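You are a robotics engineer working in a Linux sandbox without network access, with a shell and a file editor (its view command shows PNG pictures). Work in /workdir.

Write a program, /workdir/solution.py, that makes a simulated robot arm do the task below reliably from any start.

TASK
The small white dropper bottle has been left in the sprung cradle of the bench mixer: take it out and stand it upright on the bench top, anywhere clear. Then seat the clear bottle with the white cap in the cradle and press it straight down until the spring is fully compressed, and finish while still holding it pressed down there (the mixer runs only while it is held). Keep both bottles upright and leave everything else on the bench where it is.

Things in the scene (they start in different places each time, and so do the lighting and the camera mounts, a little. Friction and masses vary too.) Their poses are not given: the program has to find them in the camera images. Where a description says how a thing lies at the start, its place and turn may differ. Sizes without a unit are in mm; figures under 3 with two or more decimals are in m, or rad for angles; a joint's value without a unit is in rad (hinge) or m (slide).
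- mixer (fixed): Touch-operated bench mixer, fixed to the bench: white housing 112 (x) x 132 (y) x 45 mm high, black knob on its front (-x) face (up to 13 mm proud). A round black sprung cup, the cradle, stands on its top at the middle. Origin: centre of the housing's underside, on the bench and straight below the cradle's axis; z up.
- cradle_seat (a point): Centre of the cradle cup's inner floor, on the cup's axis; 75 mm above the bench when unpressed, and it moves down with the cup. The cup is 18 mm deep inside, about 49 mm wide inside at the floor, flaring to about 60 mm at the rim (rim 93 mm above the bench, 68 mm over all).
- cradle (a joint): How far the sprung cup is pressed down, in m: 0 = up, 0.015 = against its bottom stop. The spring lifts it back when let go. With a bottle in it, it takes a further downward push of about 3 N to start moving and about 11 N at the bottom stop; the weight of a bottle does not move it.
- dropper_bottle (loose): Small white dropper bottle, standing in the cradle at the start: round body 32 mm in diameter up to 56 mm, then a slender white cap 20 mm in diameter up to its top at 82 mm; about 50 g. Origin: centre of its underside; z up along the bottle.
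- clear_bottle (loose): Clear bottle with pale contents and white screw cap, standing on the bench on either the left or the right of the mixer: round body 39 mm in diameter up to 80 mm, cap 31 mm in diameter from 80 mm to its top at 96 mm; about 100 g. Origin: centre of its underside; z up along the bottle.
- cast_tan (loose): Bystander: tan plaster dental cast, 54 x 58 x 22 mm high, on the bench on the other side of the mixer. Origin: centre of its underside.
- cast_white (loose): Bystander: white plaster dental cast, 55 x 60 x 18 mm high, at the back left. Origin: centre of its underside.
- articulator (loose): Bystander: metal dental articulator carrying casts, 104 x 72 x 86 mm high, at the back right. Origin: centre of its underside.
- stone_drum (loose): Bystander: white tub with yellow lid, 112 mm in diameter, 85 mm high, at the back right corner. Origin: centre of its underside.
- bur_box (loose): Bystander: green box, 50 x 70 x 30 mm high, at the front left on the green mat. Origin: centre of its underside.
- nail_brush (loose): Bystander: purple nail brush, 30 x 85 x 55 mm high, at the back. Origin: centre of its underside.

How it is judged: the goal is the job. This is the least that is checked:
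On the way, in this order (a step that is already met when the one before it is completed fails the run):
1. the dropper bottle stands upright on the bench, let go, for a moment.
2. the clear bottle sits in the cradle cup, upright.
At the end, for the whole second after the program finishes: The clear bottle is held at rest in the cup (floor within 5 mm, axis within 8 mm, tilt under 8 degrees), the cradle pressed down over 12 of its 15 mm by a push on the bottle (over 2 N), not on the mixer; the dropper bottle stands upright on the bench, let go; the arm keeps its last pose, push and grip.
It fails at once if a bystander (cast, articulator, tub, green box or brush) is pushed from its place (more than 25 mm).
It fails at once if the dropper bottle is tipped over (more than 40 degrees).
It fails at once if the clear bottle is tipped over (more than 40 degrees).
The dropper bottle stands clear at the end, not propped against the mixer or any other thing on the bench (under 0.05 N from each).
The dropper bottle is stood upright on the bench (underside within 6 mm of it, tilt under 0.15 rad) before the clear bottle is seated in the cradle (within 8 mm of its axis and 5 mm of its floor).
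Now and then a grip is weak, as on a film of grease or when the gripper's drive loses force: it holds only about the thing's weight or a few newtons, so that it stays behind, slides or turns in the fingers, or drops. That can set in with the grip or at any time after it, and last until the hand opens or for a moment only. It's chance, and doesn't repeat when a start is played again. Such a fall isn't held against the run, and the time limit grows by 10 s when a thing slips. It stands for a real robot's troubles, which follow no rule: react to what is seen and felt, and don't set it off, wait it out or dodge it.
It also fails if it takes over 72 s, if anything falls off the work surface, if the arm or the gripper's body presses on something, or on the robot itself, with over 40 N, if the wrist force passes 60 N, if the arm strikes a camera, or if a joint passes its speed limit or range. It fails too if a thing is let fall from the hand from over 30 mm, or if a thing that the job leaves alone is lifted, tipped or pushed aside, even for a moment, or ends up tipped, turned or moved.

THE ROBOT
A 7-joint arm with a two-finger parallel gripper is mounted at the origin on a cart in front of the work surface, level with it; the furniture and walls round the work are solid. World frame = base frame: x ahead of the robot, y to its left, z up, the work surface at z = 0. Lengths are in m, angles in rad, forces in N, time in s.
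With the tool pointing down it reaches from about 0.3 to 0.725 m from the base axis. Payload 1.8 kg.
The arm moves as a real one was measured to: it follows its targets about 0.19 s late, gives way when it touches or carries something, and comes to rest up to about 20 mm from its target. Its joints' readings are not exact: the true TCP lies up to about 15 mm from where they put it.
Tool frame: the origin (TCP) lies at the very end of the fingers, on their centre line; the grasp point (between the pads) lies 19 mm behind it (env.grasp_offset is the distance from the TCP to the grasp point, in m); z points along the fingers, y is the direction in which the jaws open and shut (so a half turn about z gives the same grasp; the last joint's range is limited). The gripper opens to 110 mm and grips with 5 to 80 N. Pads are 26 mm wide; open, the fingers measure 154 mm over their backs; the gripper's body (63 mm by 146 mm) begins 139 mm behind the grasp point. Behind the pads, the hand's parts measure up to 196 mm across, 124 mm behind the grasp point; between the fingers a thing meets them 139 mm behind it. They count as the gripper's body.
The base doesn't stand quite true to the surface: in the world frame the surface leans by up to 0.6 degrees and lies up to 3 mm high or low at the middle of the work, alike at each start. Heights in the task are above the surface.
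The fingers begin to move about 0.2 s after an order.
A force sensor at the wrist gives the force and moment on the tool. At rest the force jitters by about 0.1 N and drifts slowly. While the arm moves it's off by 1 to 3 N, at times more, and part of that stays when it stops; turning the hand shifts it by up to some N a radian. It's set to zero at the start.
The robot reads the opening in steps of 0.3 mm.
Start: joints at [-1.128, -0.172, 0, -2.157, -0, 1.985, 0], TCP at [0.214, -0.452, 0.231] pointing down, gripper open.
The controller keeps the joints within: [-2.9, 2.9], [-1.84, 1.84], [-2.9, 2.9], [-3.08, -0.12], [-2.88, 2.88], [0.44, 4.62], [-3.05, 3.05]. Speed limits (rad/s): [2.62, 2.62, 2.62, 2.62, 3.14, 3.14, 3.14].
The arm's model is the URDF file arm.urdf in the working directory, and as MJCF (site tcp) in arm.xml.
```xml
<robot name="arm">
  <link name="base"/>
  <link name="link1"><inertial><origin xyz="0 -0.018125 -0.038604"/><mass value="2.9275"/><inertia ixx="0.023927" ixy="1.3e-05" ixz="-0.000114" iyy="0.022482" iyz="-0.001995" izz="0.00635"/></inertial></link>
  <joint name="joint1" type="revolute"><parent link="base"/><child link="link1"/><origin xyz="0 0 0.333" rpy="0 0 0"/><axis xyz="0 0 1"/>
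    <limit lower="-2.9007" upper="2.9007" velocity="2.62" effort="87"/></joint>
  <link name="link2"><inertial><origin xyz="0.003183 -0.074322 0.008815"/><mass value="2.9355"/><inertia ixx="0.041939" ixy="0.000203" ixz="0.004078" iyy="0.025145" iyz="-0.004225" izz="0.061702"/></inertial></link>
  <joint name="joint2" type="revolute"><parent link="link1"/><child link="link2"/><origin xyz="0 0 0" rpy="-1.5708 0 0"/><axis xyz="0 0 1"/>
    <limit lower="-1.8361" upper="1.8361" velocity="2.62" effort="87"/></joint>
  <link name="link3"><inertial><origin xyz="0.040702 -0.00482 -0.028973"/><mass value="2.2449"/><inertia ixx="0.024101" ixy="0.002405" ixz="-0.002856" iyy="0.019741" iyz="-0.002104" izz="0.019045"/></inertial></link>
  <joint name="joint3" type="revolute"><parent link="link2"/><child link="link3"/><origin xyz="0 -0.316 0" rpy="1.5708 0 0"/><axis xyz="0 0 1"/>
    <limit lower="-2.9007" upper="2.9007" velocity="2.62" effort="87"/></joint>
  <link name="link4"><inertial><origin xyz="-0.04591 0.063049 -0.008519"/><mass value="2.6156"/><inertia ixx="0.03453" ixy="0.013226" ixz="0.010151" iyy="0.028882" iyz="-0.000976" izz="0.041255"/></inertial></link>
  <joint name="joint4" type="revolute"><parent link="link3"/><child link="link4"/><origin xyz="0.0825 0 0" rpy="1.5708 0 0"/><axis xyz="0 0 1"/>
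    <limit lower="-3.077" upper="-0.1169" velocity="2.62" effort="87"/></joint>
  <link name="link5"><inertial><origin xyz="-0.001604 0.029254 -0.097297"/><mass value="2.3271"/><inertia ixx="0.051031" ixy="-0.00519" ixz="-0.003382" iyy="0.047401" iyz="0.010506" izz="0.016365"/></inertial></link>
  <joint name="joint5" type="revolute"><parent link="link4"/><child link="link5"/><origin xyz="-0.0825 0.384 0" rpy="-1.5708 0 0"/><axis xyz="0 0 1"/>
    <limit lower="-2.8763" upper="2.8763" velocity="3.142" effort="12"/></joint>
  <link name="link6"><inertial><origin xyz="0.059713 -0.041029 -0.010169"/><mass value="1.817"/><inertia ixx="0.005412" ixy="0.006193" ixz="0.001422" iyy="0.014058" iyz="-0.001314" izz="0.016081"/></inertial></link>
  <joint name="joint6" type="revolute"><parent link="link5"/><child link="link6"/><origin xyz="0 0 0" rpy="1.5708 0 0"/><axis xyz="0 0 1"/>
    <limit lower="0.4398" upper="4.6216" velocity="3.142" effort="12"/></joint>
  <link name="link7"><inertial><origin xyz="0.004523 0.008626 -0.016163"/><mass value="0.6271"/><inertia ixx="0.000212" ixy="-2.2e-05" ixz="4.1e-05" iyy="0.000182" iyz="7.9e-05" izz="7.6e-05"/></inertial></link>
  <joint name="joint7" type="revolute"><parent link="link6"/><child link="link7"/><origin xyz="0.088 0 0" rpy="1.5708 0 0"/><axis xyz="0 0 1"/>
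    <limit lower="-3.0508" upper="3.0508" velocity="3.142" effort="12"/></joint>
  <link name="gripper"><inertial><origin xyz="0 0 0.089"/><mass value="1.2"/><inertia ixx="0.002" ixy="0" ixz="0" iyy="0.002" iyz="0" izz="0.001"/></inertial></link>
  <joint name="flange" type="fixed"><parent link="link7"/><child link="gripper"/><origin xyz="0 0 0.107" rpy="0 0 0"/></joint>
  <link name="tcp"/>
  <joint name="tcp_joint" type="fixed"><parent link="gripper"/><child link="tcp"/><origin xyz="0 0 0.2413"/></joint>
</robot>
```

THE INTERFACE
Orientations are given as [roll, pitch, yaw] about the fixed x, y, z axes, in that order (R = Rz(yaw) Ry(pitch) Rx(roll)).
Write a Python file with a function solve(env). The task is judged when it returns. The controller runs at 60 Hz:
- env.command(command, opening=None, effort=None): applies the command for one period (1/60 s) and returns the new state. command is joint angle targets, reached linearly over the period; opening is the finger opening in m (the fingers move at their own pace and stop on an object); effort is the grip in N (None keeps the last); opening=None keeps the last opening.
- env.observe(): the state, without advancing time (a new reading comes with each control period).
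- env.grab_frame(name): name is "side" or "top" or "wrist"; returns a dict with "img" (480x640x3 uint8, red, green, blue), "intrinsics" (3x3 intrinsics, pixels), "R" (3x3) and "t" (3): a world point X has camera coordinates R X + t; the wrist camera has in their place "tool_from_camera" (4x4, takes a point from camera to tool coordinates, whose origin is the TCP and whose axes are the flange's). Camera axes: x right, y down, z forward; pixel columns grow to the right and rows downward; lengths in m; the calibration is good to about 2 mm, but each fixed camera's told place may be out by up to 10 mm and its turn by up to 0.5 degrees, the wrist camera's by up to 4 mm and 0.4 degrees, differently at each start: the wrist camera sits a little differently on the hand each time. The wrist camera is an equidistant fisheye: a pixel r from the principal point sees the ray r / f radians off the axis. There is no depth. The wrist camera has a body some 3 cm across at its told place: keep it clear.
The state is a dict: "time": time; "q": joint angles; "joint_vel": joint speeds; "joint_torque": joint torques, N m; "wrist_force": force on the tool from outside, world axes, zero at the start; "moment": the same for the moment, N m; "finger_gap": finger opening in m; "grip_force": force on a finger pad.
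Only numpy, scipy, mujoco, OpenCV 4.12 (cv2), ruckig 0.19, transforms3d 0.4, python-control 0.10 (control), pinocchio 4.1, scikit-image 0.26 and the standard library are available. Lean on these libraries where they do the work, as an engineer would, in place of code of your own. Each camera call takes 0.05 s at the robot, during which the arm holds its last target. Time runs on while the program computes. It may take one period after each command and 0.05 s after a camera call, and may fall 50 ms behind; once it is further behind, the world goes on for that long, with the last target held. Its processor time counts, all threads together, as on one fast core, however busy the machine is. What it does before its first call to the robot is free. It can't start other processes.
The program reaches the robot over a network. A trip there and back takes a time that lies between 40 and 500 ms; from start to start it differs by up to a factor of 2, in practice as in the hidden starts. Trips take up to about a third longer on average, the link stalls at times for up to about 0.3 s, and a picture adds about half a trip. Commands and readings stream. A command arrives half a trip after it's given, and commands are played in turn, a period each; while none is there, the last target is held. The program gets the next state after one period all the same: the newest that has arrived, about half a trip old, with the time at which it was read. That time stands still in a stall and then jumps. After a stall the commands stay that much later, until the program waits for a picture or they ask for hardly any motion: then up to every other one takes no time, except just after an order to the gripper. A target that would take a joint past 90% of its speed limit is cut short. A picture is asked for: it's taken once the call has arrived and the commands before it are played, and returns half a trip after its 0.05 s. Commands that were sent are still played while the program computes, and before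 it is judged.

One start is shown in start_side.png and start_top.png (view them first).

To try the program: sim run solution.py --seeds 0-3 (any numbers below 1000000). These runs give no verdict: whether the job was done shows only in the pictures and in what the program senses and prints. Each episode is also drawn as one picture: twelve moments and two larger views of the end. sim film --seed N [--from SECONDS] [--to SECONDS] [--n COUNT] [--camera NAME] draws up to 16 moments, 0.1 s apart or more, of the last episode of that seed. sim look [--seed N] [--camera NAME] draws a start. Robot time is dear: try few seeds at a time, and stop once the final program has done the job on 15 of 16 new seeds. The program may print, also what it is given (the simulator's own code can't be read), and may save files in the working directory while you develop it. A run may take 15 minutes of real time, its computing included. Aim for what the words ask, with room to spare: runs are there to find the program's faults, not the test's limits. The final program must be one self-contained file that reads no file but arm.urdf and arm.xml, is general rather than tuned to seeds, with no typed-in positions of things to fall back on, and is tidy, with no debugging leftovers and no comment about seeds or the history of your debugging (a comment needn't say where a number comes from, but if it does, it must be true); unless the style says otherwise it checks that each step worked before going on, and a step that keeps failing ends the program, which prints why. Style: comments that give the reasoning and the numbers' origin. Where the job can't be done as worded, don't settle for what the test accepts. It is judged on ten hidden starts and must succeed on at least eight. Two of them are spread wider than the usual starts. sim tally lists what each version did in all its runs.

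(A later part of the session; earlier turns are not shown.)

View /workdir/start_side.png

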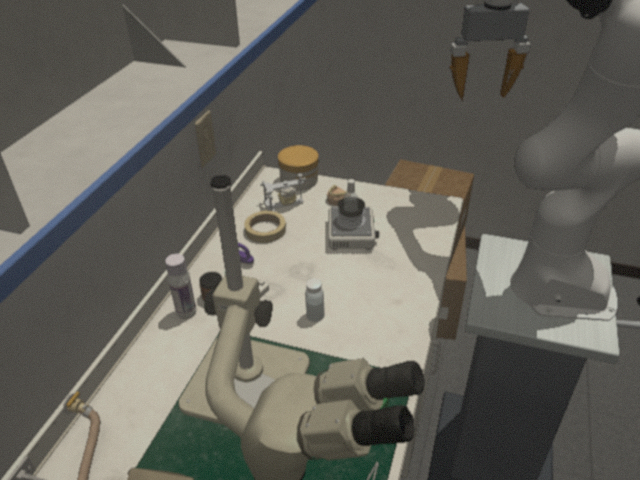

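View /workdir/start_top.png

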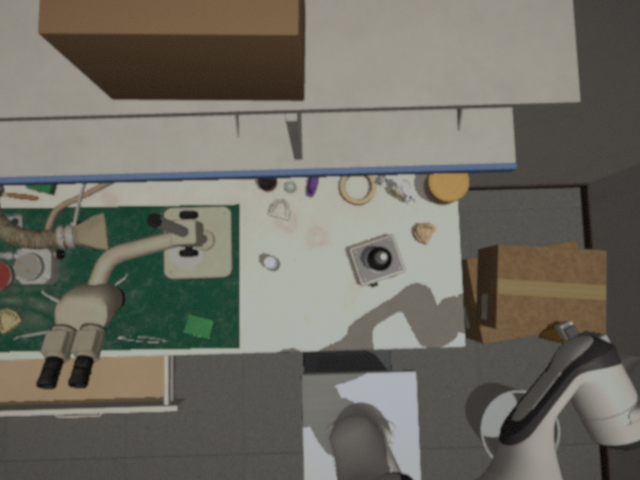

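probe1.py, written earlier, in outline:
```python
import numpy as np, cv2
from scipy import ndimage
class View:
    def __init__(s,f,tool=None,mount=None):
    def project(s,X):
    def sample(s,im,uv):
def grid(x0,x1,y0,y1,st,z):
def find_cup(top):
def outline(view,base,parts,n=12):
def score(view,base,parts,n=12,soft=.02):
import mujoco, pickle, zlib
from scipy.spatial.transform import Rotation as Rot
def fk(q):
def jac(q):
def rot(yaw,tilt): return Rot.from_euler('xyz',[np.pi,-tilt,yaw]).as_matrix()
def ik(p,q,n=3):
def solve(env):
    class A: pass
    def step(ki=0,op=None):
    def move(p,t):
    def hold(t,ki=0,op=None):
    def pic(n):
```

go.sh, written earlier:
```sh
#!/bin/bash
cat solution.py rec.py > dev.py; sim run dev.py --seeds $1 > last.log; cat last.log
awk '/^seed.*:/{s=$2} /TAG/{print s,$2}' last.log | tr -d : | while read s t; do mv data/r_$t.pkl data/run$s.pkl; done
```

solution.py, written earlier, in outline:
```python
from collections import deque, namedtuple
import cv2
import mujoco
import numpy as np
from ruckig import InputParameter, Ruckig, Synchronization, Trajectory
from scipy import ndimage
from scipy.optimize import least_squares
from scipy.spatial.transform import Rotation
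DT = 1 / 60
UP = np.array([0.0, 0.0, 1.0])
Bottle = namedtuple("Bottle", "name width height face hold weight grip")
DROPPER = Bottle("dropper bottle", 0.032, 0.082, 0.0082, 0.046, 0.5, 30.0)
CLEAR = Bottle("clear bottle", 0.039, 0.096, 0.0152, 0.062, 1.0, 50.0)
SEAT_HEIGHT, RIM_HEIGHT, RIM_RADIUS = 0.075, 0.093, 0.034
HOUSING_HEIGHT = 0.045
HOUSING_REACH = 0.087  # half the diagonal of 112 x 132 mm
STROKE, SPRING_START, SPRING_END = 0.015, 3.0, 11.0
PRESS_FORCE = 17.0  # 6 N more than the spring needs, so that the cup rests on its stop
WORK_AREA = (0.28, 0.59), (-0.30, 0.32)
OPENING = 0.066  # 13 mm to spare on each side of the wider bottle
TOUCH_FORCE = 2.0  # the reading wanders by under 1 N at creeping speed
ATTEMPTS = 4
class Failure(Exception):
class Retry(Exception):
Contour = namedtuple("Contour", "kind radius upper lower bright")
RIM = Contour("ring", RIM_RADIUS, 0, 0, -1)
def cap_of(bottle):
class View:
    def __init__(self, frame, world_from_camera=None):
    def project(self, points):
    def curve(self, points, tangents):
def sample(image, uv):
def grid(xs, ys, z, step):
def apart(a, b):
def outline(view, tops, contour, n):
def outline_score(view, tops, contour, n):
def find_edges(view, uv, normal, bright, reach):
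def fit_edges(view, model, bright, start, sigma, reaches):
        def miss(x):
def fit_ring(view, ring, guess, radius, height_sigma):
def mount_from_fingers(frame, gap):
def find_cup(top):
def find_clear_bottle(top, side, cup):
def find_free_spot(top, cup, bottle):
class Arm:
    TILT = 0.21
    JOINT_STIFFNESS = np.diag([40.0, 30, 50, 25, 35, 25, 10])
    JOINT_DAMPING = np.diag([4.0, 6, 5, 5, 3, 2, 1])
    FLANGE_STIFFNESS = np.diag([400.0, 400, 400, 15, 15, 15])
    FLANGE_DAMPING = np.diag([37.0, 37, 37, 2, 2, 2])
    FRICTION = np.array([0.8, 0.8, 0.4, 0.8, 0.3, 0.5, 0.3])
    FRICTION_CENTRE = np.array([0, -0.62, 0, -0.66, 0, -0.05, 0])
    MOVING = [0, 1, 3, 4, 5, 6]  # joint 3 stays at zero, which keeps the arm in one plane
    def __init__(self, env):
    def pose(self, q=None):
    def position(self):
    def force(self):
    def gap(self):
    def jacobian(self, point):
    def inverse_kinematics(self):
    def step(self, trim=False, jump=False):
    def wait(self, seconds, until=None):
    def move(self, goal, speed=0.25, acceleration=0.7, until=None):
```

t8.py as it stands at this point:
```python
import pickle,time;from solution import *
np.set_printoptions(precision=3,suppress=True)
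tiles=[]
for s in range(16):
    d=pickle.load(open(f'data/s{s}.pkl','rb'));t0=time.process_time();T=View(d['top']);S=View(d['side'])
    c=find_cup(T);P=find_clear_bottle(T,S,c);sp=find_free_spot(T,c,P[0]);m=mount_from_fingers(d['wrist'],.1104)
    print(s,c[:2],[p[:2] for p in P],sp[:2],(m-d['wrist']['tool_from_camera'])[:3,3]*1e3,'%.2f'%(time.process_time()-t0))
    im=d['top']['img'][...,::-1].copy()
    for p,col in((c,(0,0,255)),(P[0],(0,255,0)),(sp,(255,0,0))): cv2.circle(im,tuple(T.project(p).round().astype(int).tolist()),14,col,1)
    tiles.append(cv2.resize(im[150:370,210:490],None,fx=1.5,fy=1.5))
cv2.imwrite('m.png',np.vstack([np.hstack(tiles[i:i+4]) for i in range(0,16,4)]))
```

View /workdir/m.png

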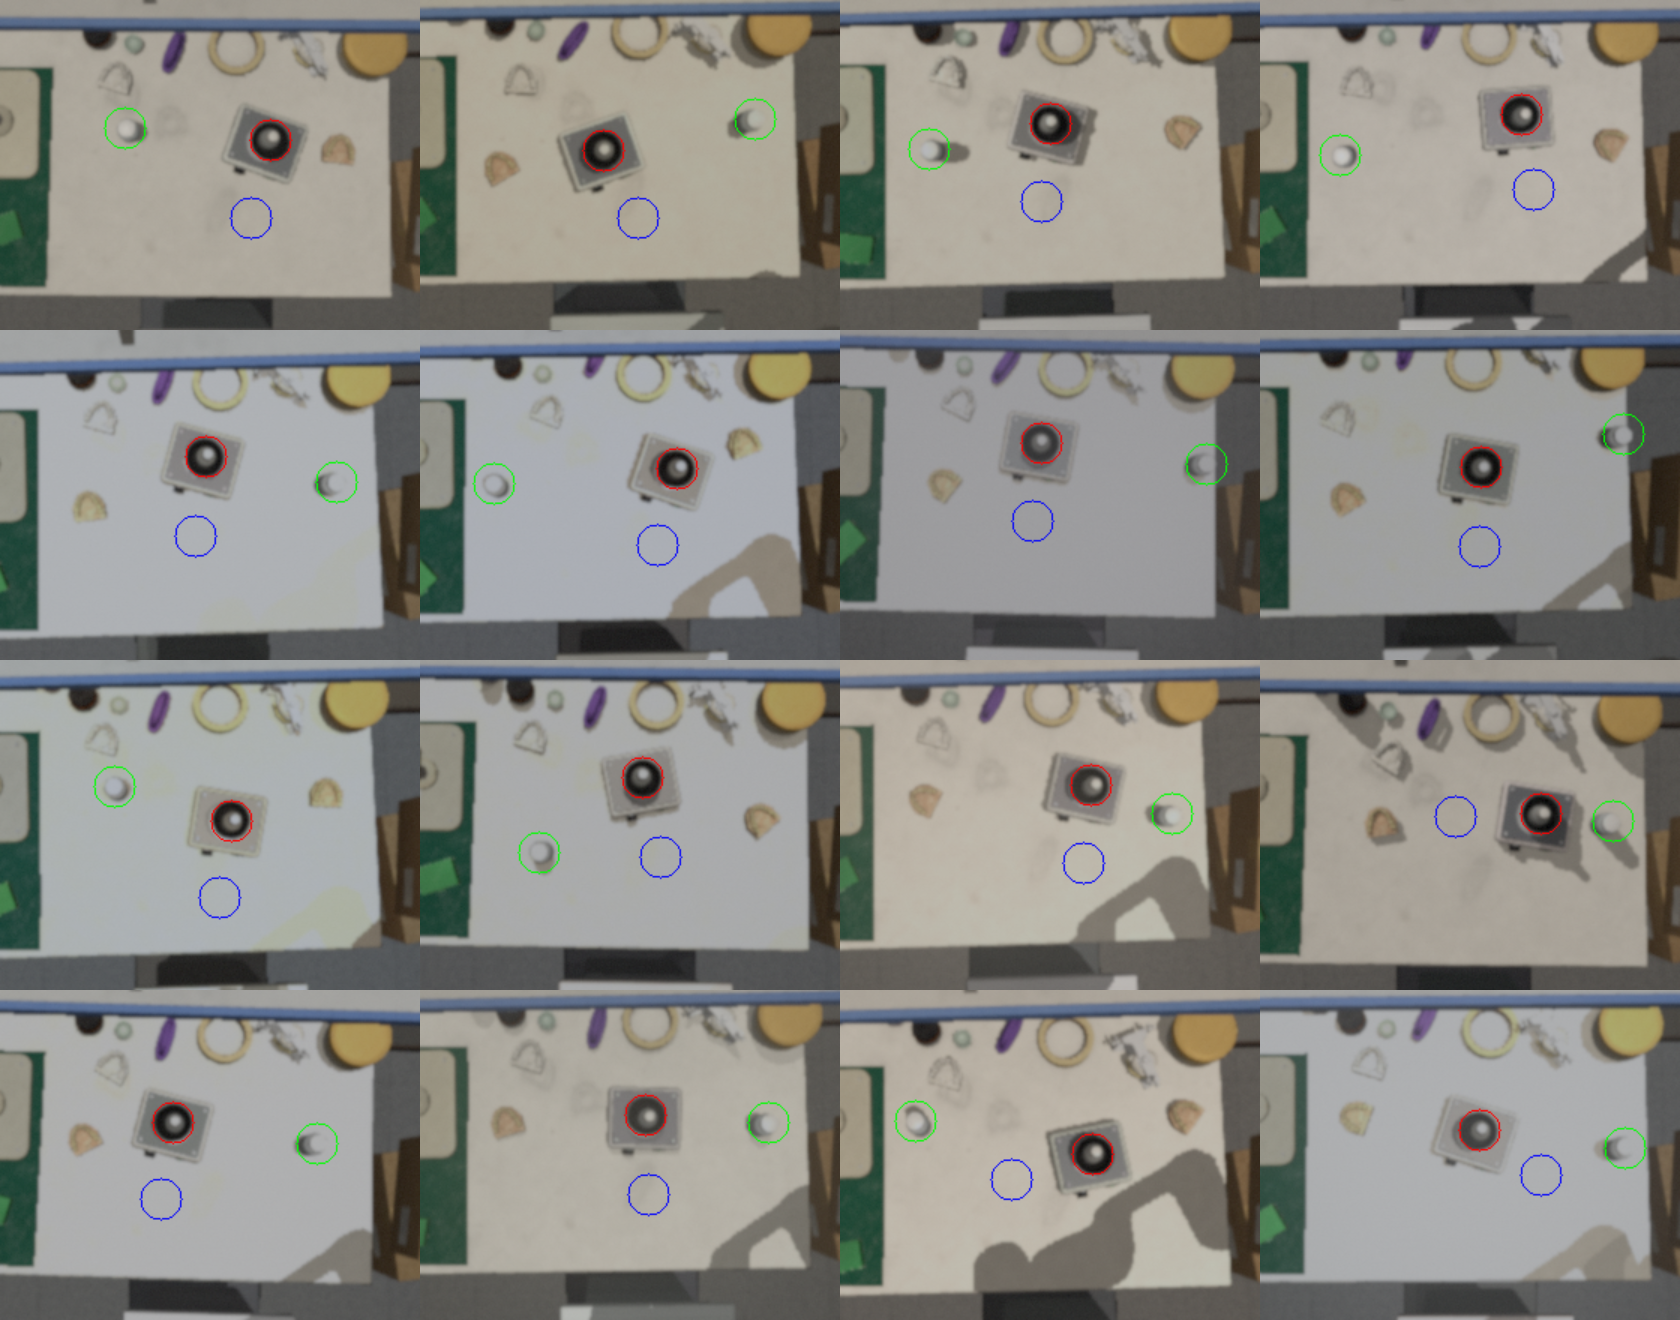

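```bash
cd /workdir; ./go.sh 2
```

```text
seed 2: ran (31.3 s, 0.37 s of it while the program computed)
  peaks (forces smoothed over 0.04 s; joint_speed as a share of its limit): {'wrist_N': 16.07, 'joint_speed': 0.37}
  printed:
    [  0.0 s] cup [0.508 0.022 0.093] bottle [0.469 0.237 0.096] spot [0.372 0.04  0.   ]
    [  3.1 s] cup [0.5088 0.0188 0.0895] 0.9583333333333334 cap [0.507  0.021  0.1537] 0.875
    [  5.1 s] 0.0011925154189783376
    [  5.2 s] (array([0.5074, 0.0209, 0.0927]), np.float64(1.0)) (array([0.5049, 0.0234, 0.1554]), np.float64(1.0))
    [  5.9 s] 0.029492 (array([0.5091, 0.0104, 0.1543]), np.float64(0.5833333333333334))
    [  7.7 s] 0.002445980179490785
    [  7.8 s] 0.029783999999999998 (array([0.5093, 0.0173, 0.1861]), np.float64(1.0))
    [ 10.7 s] 0.0023613896620476773
    [ 11.8 s] 0.04253452309231637
    [ 12.0 s] [0.3733 0.0414 0.0427] 3.388899731937504
    [ 13.8 s] (array([0.3745, 0.0427, 0.078 ]), np.float64(0.875))
    [ 16.0 s] clear [0.4698 0.2338 0.0925] [0.4701 0.2358 0.0946] 0.9166666666666666
    [ 18.7 s] 0.0011597213580194598
    [ 18.8 s] (array([0.4681, 0.2366, 0.095 ]), np.float64(1.0))
    [ 19.6 s] 0.035332 (array([0.4688, 0.2362, 0.0977]), np.float64(0.9583333333333334))
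    [ 24.8 s] 0.0011970795246317523
    [ 24.9 s] (array([0.5081, 0.0199, 0.0897]), np.float64(0.5833333333333334)) (array([0.5084, 0.0199, 0.2011]), np.float64(0.9791666666666666)) [0.5096 0.0187 0.1649]
    [ 26.8 s] touch 0.1370849970856715 0.13353730090575366
    [ 29.8 s] [0.5053 0.0187 0.1216] 16.65647955631424
    [ 29.9 s] (array([0.5072, 0.0206, 0.077 ]), np.float64(0.6458333333333334)) (array([0.5043, 0.02  , 0.1582]), np.float64(0.9583333333333334)) [0.5053 0.0187 0.1216]
    TAG ae0fdee5
seed 2 drawn, picture: /workdir/pics/film_21_2.png
1 run
```

View /workdir/pics/film_21_2.png

```bash
cd /workdir; cat > plot.py <<'E'
import sys,pickle,cv2,numpy as np,matplotlib;matplotlib.use('Agg');import matplotlib.pyplot as plt
from probe1 import fk
log,pics=pickle.load(open(f'data/run{sys.argv[1]}.pkl','rb'))
g=lambda k:np.array([l[0][k] for l in log]);t=g('time');q=g('q')
P=np.array([(fk(a)@[0,0,-.0189,1])[:3] for a in q]);G=np.array([l[3] for l in log]);k=int(sys.argv[2]) if len(sys.argv)>2 else 9
fig,ax=plt.subplots(7,1,figsize=(20,16),sharex=True)
ax[0].plot(t,P[:,2],t,G[:,2]);ax[1].plot(t[k:],(P[k:]-G[:-k])*1e3);ax[1].set_ylim(-10,10)
ax[2].plot(t[k:],(q[k:]-np.array([l[2] for l in log])[:-k])*1e3);ax[2].set_ylim(-20,20);ax[2].legend(list('1234567'))
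ax[3].plot(t,np.array([l[5] for l in log]));ax[4].plot(t,g('wrist_force'));ax[4].set_ylim(-4,20);ax[5].plot(t,g('finger_gap')*1e3);ax[6].plot(t,g('grip_force'))
for a in ax:a.grid()
plt.tight_layout();plt.savefig('p.png',dpi=90)
w=[cv2.resize(f['img'][130:400,160:430,::-1],(400,400),interpolation=cv2.INTER_CUBIC) for n,f,s in pics if n=='wrist'][1:]
T=[s['time'] for n,f,s in pics if n=='wrist'][1:]
for im,tt in zip(w,T): cv2.putText(im,'%.1f'%tt,(5,25),0,.8,(0,255,0),2)
while len(w)%5:w.append(w[0]*0)
cv2.imwrite('m.png',np.vstack([np.hstack(w[i:i+5]) for i in range(0,len(w),5)]))
E
python plot.py 2
```

View /workdir/p.png

View /workdir/m.png

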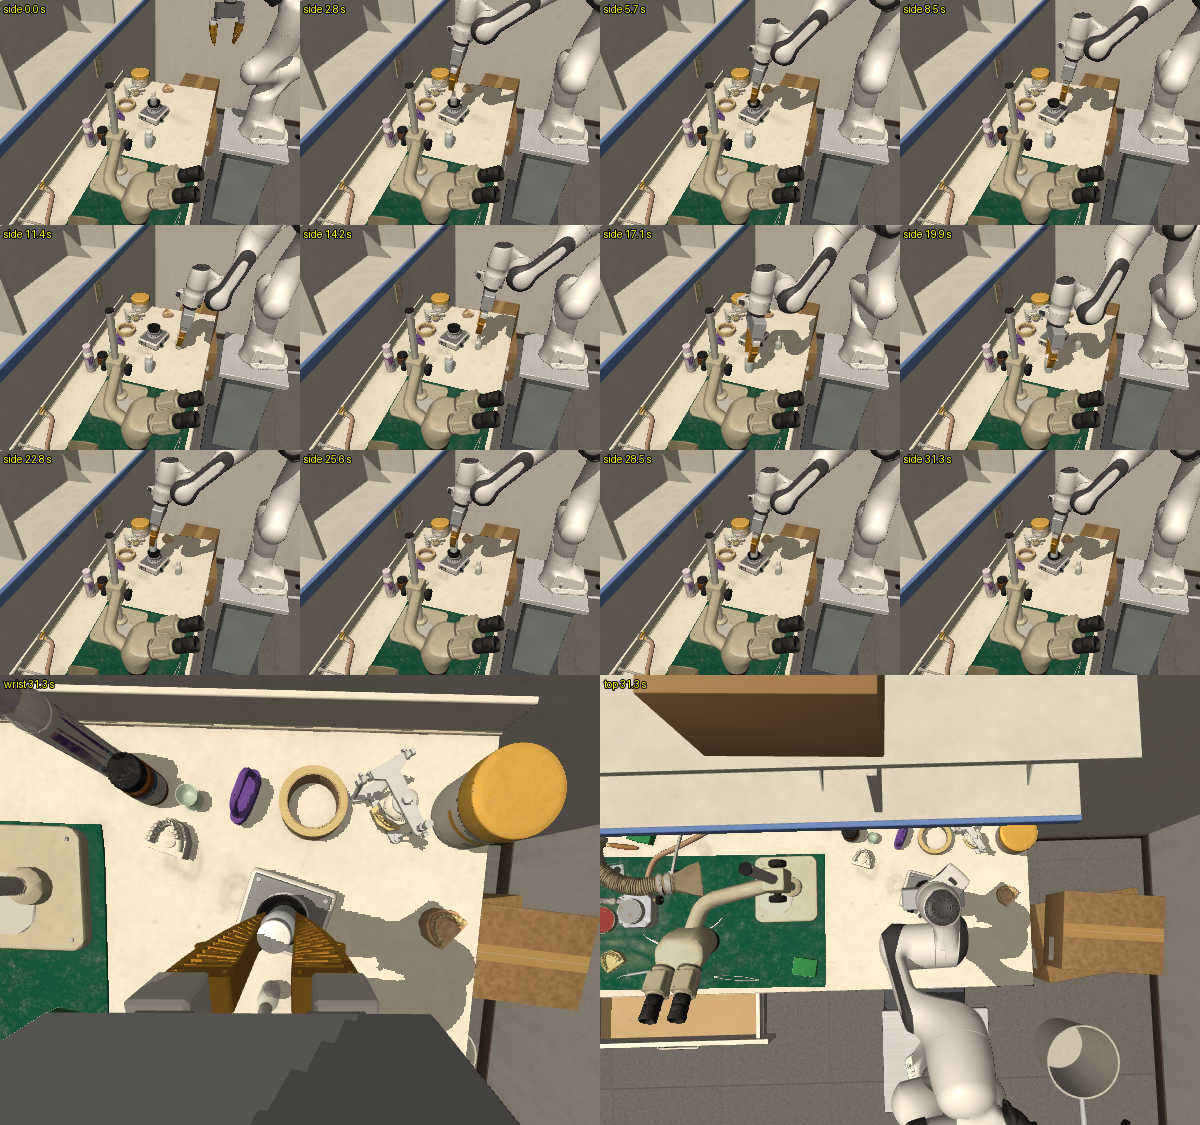

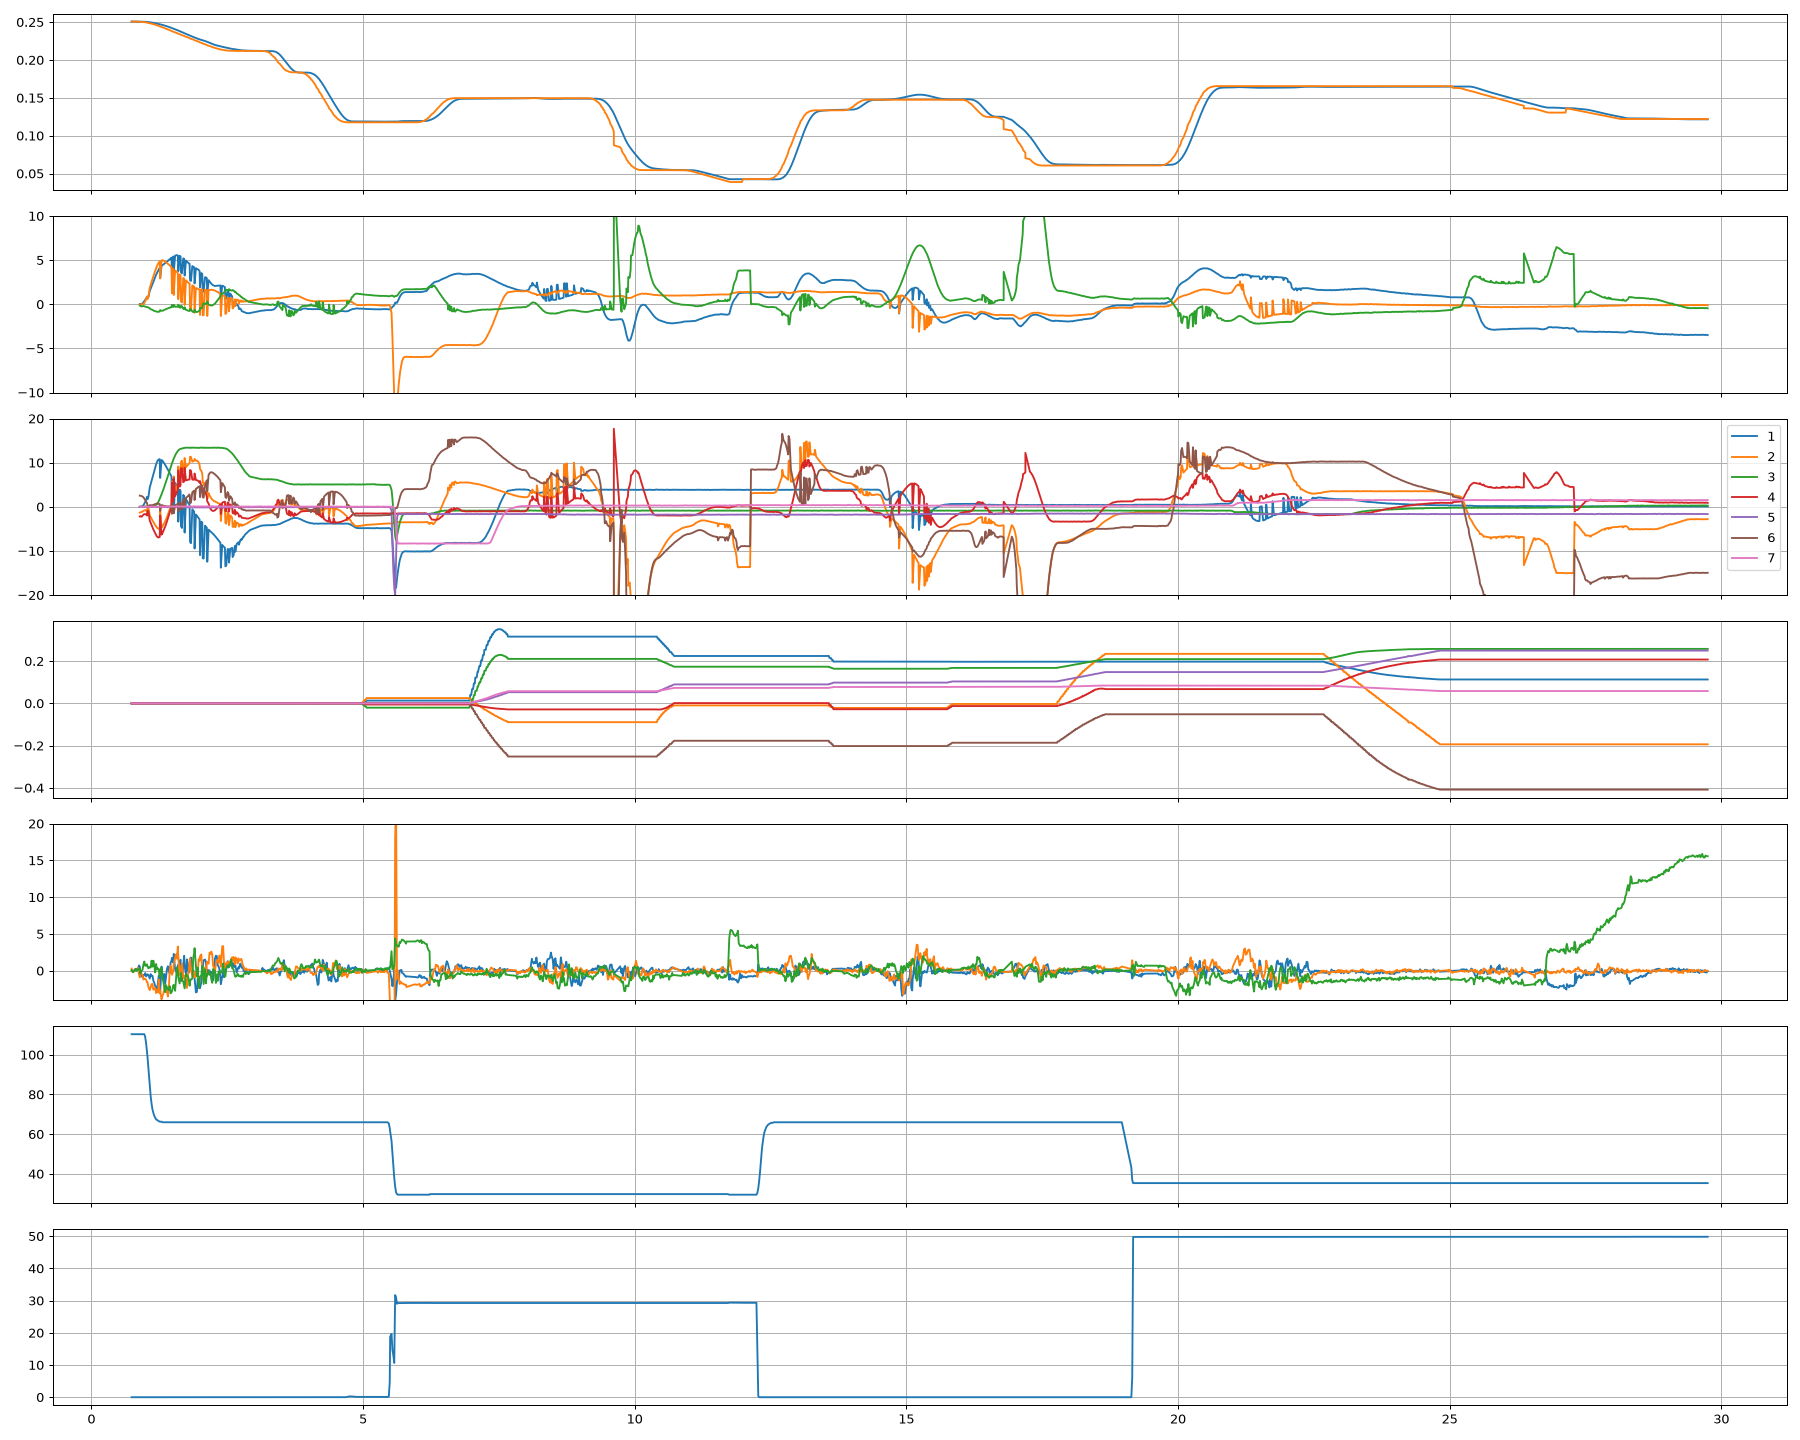

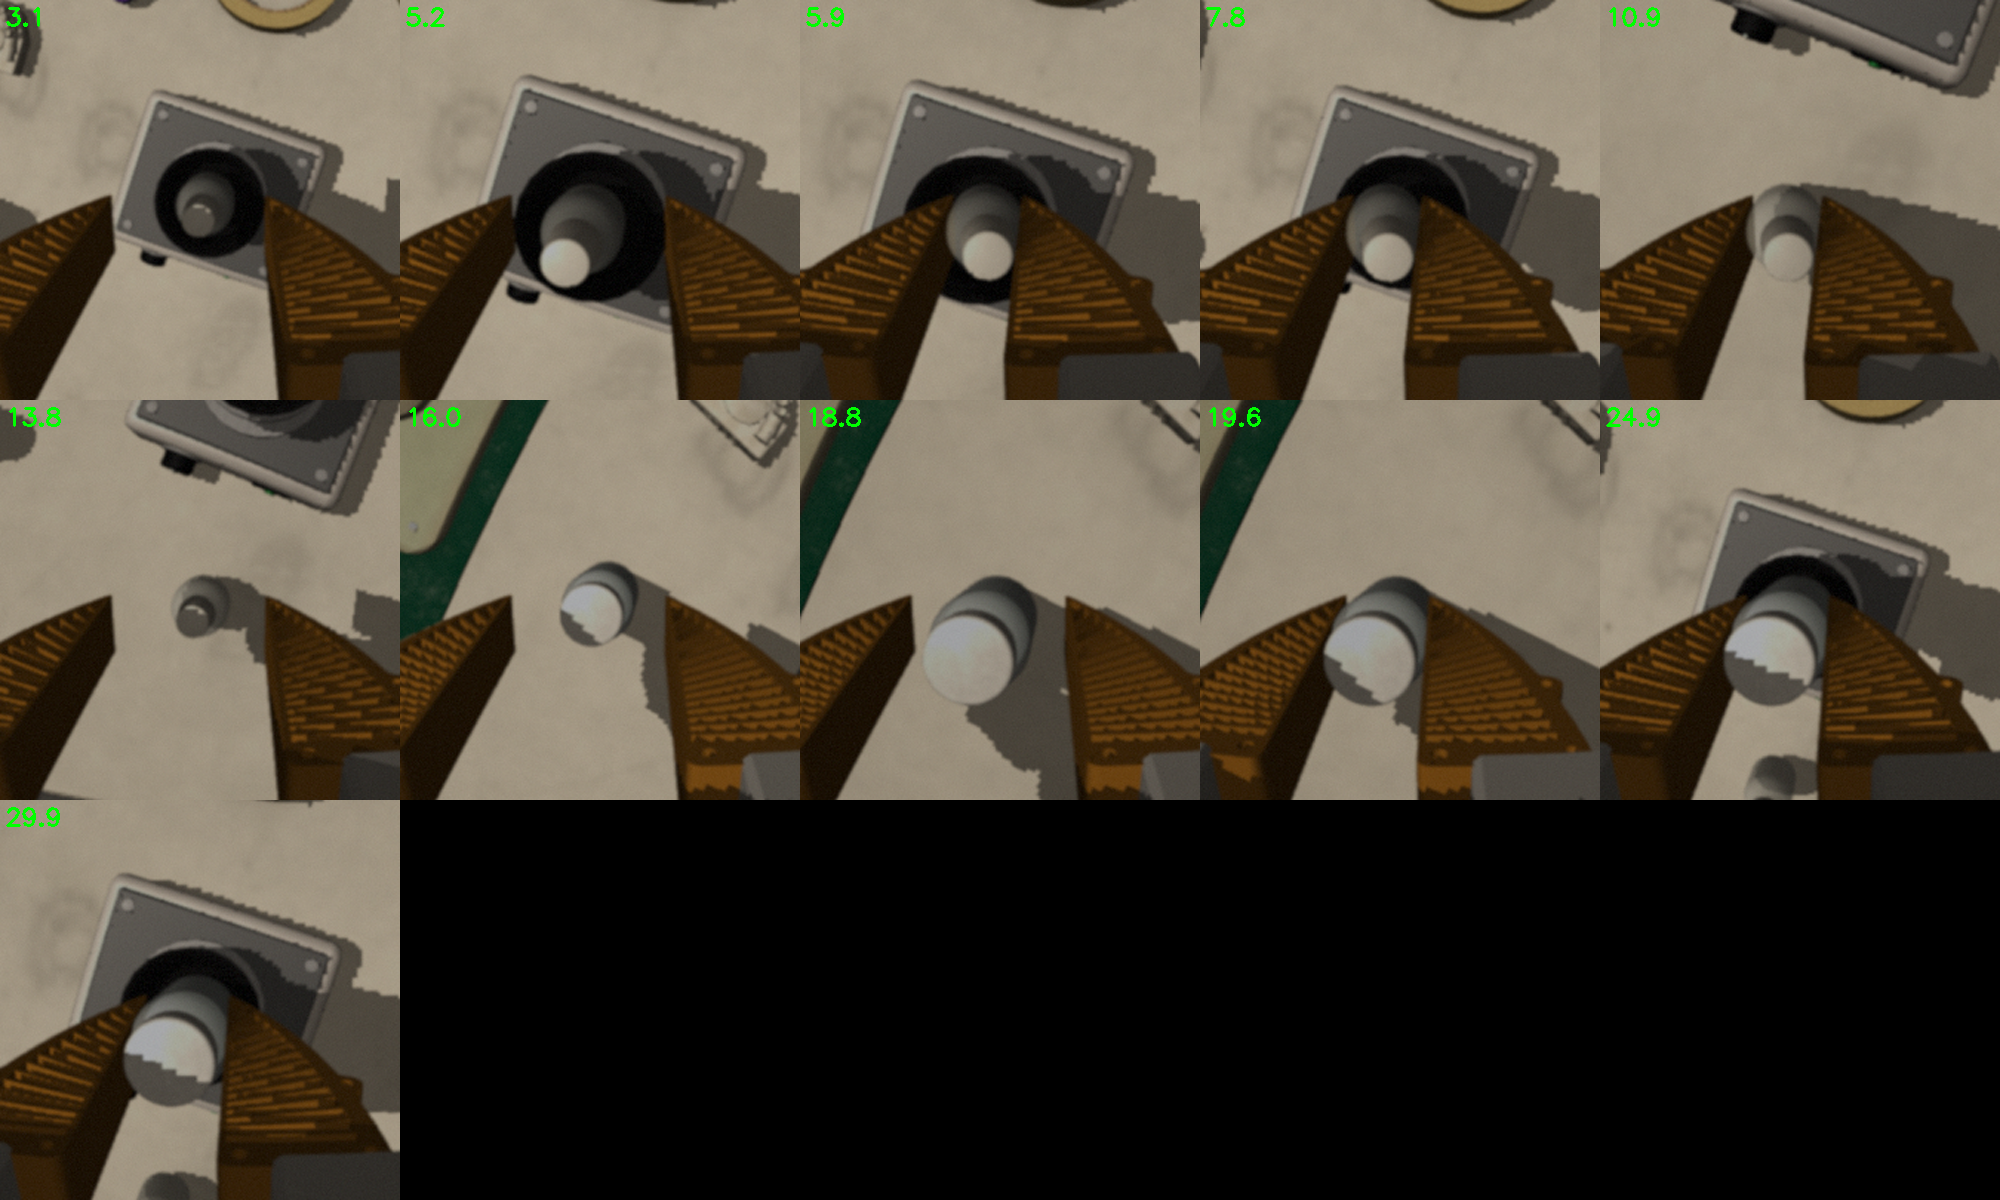

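```bash
cd /workdir; cat > t9.py <<'E'
import sys,pickle,numpy as np,mujoco,matplotlib;matplotlib.use('Agg');import matplotlib.pyplot as plt
from probe1 import *
from solution import Arm
fig,ax=plt.subplots(2,4,figsize=(20,10));ax=ax.ravel()
for s in sys.argv[1:]:
    log,pics=pickle.load(open(f'data/run{s}.pkl','rb'))
    g=lambda k:np.array([l[0][k] for l in log]);t=g('time');q=g('q');v=g('joint_vel');tau=g('joint_torque');F=g('wrist_force');u=np.array([l[1] for l in log]);gap=g('finger_gap')
    from scipy.signal import savgol_filter
    a=savgol_filter(v,11,2,deriv=1,delta=1/60,axis=0);R=[];off=[]
    for i in range(len(t)):
        D.qpos[:]=q[i];D.qvel[:]=v[i];mujoco.mj_forward(M,D);b=D.qfrc_bias.copy();m=np.zeros(7);mujoco.mj_mulM(M,D,m,a[i])
        J=np.zeros((6,7));mujoco.mj_jac(M,D,J[:3],J[3:],D.body('gripper').xpos,8);K=Arm.JOINT_STIFFNESS+J.T@Arm.FLANGE_STIFFNESS@J
        R.append(tau[i]-b-m)
        if i>30 and abs(u[i]-u[i-20]).max()<.002 and abs(v[i]).max()<.005: off.append(K@(u[i-8]-q[i])-(tau[i]-b))
    R=np.array(R);o=np.median(off,0);print(np.round(o,2),np.round(np.std(off,0),2));ok=(gap>.06)
    for j in range(7): ax[j].plot(v[ok,j],R[ok,j]+o[j],'.',ms=3);ax[j].grid(True);ax[j].set_ylim(-2.2,1.5)
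plt.tight_layout();plt.savefig('p.png',dpi=90)
E
python t9.py 2
cat > t10.py <<'E'
import pickle,numpy as np
from scipy.optimize import least_squares
# blue strip: lower/front boundary in both cameras
for s in range(0,16,2):
    d=pickle.load(open(f'data/s{s}.pkl','rb'));pl={}
    for n,cols in(('top',range(250,480,10)),('side',range(60,260,10))):
        f=d[n];im=f['img'].astype(float);bl=(im[...,2]-im[...,0])/(im.sum(2)+30);R=np.array(f['R']);o=-R.T@f['t'];K=np.array(f['intrinsics']);lo=[];hi=[]
        for c in cols:
            col=bl[:260,c-1:c+2].mean(1);k=col.argmax();m=np.where(col>(col[k]+np.median(col))/2)[0];m=m[abs(m-k)<25]
            for L,r in((lo,m.max()+.5),(hi,m.min()-.5)):
                w=R.T@np.linalg.solve(K,[c,r,1]);L.append(w[0]/w[2])
        pl[n]=(o,np.median(lo),np.median(hi))
    def X(a,b):
        (o,*A),(p,*B)=pl['top'],pl['side'];z=(p[0]-o[0]+A[a]*o[2]-B[b]*p[2])/(A[a]-B[b]);return np.round([o[0]+A[a]*(z-o[2]),z],3)
    print(s,'front-bottom',X(0,0),'back-top',X(1,1))
E
python t10.py
```

View /workdir/p.png

```text
[-0.11  0.29 -0.12  0.28  0.02  0.06  0.06] [0.04 0.06 0.03 0.03 0.01 0.01 0.01]
0 front-bottom [0.604 0.477] back-top [0.61  0.506]
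2 front-bottom [0.601 0.495] back-top [0.608 0.521]
4 front-bottom [0.582 0.504] back-top [0.59 0.53]
6 front-bottom [0.591 0.505] back-top [0.598 0.531]
8 front-bottom [0.592 0.504] back-top [0.599 0.53 ]
10 front-bottom [0.591 0.499] back-top [0.598 0.525]
12 front-bottom [0.588 0.507] back-top [0.595 0.534]
14 front-bottom [0.59  0.504] back-top [0.597 0.531]
```

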